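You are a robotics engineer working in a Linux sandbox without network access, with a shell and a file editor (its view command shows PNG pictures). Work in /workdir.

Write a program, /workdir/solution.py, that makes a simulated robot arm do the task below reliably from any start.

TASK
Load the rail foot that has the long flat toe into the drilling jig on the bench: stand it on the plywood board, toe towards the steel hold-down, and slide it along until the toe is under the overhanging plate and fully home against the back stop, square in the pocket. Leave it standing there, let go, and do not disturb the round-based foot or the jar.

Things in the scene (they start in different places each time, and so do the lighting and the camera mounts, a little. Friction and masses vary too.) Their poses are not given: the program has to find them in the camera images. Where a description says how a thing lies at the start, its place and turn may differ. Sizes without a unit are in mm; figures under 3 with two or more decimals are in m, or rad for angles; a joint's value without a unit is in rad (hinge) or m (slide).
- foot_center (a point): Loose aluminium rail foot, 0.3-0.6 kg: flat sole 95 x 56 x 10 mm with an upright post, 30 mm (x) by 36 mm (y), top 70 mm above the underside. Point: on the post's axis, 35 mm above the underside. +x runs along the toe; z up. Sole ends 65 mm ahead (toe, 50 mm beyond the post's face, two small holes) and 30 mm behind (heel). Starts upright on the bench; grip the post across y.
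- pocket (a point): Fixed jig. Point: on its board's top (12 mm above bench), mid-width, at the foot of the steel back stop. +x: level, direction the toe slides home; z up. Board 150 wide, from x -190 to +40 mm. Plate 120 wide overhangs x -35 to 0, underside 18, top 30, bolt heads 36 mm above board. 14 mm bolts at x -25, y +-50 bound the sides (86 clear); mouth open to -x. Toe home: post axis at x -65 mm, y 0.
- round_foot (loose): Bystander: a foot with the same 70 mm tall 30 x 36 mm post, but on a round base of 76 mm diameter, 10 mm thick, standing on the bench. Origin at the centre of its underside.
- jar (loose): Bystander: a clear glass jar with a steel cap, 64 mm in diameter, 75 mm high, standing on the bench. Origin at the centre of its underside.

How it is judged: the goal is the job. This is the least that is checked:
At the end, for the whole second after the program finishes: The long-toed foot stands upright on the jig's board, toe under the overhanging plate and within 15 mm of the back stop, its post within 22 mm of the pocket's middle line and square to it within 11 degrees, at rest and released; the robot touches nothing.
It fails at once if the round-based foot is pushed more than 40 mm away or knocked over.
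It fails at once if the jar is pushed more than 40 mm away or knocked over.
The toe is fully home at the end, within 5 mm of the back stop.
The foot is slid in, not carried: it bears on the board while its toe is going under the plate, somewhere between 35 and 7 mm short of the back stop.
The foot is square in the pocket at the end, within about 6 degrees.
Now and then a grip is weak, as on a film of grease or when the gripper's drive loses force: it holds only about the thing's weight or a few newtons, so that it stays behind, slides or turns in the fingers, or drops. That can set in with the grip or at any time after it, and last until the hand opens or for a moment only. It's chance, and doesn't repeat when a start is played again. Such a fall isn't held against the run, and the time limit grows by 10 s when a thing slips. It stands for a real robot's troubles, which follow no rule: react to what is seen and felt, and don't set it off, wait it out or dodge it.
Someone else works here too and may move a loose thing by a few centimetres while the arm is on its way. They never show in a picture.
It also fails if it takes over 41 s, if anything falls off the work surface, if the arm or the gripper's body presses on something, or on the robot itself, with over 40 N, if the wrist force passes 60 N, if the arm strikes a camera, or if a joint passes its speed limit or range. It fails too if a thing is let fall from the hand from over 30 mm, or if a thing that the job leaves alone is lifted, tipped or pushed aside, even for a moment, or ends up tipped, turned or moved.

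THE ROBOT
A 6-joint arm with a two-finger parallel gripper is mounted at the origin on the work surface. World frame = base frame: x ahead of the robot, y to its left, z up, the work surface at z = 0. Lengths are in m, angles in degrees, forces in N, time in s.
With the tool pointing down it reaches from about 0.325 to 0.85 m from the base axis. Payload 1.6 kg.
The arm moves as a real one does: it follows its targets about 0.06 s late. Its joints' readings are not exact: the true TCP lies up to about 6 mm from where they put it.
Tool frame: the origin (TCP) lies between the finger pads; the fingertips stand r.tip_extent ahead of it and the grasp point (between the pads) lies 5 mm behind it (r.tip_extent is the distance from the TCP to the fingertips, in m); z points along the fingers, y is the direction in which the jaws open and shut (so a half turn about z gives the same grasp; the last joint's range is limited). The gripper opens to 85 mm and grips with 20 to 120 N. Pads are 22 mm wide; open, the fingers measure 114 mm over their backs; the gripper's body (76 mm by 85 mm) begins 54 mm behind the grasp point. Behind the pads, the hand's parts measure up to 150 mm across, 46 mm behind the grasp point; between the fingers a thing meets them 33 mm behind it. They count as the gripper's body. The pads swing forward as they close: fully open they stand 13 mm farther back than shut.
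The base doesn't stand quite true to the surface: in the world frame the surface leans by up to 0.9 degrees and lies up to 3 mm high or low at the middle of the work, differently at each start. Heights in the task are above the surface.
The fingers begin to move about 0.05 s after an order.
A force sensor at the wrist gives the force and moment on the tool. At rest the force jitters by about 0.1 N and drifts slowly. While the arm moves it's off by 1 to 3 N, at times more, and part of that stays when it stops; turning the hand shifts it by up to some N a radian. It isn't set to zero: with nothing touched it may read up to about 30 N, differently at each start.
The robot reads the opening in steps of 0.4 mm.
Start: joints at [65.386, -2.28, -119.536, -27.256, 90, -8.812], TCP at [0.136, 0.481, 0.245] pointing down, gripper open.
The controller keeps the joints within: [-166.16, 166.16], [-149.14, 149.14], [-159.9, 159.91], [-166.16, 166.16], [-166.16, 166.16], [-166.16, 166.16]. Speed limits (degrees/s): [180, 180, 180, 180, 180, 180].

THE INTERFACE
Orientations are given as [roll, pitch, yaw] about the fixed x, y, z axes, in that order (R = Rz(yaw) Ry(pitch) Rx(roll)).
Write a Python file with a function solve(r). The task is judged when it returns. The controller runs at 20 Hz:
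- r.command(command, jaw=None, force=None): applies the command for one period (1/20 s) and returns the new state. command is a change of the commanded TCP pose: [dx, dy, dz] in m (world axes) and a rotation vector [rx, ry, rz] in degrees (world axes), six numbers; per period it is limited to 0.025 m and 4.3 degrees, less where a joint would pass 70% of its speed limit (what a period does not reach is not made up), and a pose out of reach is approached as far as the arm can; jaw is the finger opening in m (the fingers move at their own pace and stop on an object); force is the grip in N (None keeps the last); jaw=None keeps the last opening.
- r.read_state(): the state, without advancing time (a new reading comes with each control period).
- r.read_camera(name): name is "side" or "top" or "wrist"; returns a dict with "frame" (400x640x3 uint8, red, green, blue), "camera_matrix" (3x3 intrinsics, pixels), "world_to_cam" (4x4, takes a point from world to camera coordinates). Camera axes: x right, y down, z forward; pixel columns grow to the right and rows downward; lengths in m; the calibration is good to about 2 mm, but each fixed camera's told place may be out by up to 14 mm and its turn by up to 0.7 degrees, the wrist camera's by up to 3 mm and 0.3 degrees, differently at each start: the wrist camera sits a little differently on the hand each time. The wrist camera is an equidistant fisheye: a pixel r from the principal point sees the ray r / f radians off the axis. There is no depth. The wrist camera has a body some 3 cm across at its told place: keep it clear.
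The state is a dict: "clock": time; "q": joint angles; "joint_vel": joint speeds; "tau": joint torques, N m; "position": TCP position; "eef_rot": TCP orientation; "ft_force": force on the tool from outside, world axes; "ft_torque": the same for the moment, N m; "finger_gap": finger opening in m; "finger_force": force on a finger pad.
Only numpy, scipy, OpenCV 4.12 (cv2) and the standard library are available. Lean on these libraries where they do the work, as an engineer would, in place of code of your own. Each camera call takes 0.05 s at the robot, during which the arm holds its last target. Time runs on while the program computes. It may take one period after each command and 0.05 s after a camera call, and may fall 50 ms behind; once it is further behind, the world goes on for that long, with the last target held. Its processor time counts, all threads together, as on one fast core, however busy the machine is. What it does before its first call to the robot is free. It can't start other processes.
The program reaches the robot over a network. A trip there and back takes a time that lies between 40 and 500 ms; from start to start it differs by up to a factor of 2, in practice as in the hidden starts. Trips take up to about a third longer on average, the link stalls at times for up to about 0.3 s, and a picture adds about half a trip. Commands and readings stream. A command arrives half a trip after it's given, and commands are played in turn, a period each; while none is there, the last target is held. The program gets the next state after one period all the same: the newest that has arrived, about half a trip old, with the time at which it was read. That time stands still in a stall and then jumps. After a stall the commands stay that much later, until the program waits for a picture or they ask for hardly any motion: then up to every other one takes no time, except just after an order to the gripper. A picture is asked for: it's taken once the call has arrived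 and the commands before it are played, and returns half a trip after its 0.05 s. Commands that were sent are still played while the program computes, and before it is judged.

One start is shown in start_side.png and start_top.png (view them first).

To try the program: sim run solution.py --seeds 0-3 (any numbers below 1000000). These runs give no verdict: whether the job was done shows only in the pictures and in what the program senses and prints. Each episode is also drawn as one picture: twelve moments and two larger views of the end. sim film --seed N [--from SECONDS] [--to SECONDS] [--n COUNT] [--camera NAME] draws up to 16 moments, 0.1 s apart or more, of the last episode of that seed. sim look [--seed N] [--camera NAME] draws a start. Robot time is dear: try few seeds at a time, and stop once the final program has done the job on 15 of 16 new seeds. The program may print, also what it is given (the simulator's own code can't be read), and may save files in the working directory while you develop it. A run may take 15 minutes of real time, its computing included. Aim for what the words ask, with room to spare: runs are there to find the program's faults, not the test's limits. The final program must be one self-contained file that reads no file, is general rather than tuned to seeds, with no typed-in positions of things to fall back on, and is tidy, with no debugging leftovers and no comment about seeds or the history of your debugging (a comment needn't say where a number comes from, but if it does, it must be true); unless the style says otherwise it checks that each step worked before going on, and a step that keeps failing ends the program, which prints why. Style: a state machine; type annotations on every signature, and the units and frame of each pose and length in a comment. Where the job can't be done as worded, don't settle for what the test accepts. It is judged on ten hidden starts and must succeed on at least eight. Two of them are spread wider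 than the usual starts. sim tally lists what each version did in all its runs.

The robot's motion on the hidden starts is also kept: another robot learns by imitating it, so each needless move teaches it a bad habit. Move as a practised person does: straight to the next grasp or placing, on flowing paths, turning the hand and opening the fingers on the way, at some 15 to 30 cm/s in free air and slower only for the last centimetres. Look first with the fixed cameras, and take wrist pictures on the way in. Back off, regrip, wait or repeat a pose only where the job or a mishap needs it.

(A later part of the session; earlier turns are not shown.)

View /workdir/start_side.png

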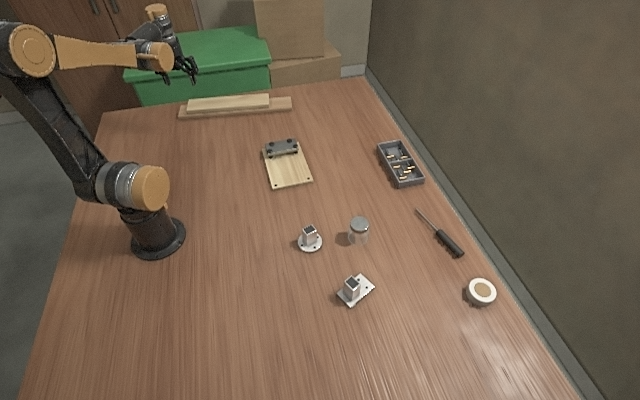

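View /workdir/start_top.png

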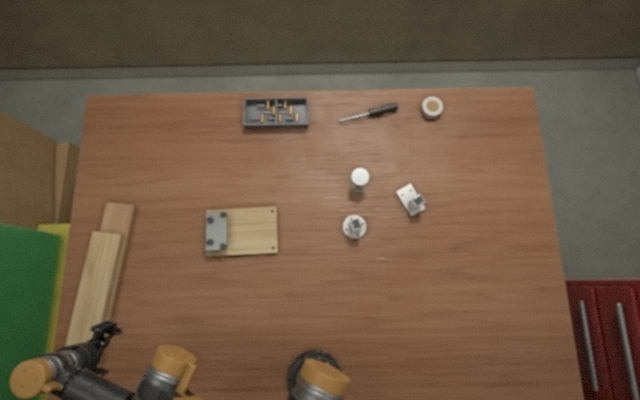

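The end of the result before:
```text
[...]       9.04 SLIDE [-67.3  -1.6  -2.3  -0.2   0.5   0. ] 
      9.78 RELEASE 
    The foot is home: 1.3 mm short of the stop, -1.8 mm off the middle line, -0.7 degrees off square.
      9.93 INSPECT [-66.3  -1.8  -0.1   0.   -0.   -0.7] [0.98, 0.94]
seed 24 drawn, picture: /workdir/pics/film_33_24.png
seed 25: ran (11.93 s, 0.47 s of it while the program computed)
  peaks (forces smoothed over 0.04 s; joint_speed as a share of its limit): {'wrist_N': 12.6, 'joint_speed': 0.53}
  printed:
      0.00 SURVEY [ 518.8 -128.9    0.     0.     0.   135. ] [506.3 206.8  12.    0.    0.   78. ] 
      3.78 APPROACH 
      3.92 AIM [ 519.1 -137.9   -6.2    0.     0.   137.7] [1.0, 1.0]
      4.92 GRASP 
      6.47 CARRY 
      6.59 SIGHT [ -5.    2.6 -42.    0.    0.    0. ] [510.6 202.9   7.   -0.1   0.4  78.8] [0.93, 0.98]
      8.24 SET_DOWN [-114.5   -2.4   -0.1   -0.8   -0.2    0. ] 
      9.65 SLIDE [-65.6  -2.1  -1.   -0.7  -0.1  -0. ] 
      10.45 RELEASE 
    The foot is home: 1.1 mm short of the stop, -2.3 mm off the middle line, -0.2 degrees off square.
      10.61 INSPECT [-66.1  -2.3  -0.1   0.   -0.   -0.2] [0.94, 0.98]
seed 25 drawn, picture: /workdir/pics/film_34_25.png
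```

```bash
cd /workdir; python3 dev/draw.py d_21:AIM:INSPECT d_22:INSPECT d_23:SIGHT d_24:AIM; python3 - <<'EOF'
import sys,pickle; sys.path.insert(0,'.')
import numpy as np, cv2, solution as S
np.set_printoptions(suppress=True,precision=1,linewidth=200); U=np.r_[[1e3]*3,[57.3]*3]
d=pickle.load(open('data/d_21.pkl','rb')); ims=[]
for s in d['shots'][:2]:
    v=S.View(s['shot'],False); u=v.project(np.array([.61,-.35,.03])).astype(int)
    ims.append(cv2.resize(s['shot']['frame'][u[1]-35:u[1]+35,u[0]-35:u[0]+35],None,fx=8,fy=8,interpolation=cv2.INTER_CUBIC))
    sv=S.Survey(S.FOOT_TEMPLATE,[v]); m=np.linalg.norm(sv.places-[.61,-.35],axis=-1)<.05; print([(int(np.degrees(y)),round(float(x[m].max()),2)) for y,x in zip(sv.yaws,sv.scores[0])][4:9],[(int(np.degrees(y)),round(float(x[m].max()),2)) for y,x in zip(sv.yaws,sv.scores[0])][28:33])
cv2.imwrite('pics/z2.png',np.hstack(ims)[...,::-1])
s=d['shots'][2]; A=S.Arm.__new__(S.Arm); A.state=s['state']; A.target=np.zeros(6); v=S.View(s['shot'],True,S.hand_solids(A.measured(),A.gap))
f=S.fit(v,S.FOOT_OUTLINE,s['foot'],S.LOOSE); print(f.pose*U,f.quality)
EOF
```

View /workdir/pics/z.png

View /workdir/pics/z2.png

```text
d_21 INSPECT [551.1 215.1   7.4  -0.2   0.8  58.1] [-64.5  -0.7  -0.2   0.    0.1   0.2]
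d_22 INSPECT [548.9 171.    3.   -0.6   0.3 100.2] [-64.6  -0.   -0.1  -0.4  -0.5  -0.2]
d_23 SIGHT [538.3 258.1  10.4  -0.1   0.1  59.7] [-130.7    0.8   55.4    0.    -0.2    0.2]
[(29, 0.36), (37, 0.39), (45, 0.41), (52, 0.4), (59, 0.36)] [(210, 0.45), (217, 0.49), (224, 0.52), (232, 0.49), (239, 0.45)]
[(29, 0.47), (37, 0.54), (45, 0.63), (52, 0.64), (59, 0.57)] [(210, 0.38), (217, 0.42), (224, 0.44), (232, 0.42), (239, 0.39)]
[ 594.5 -361.4   -4.3   -0.1    3.1   46.7] 0.6640461215932913
```

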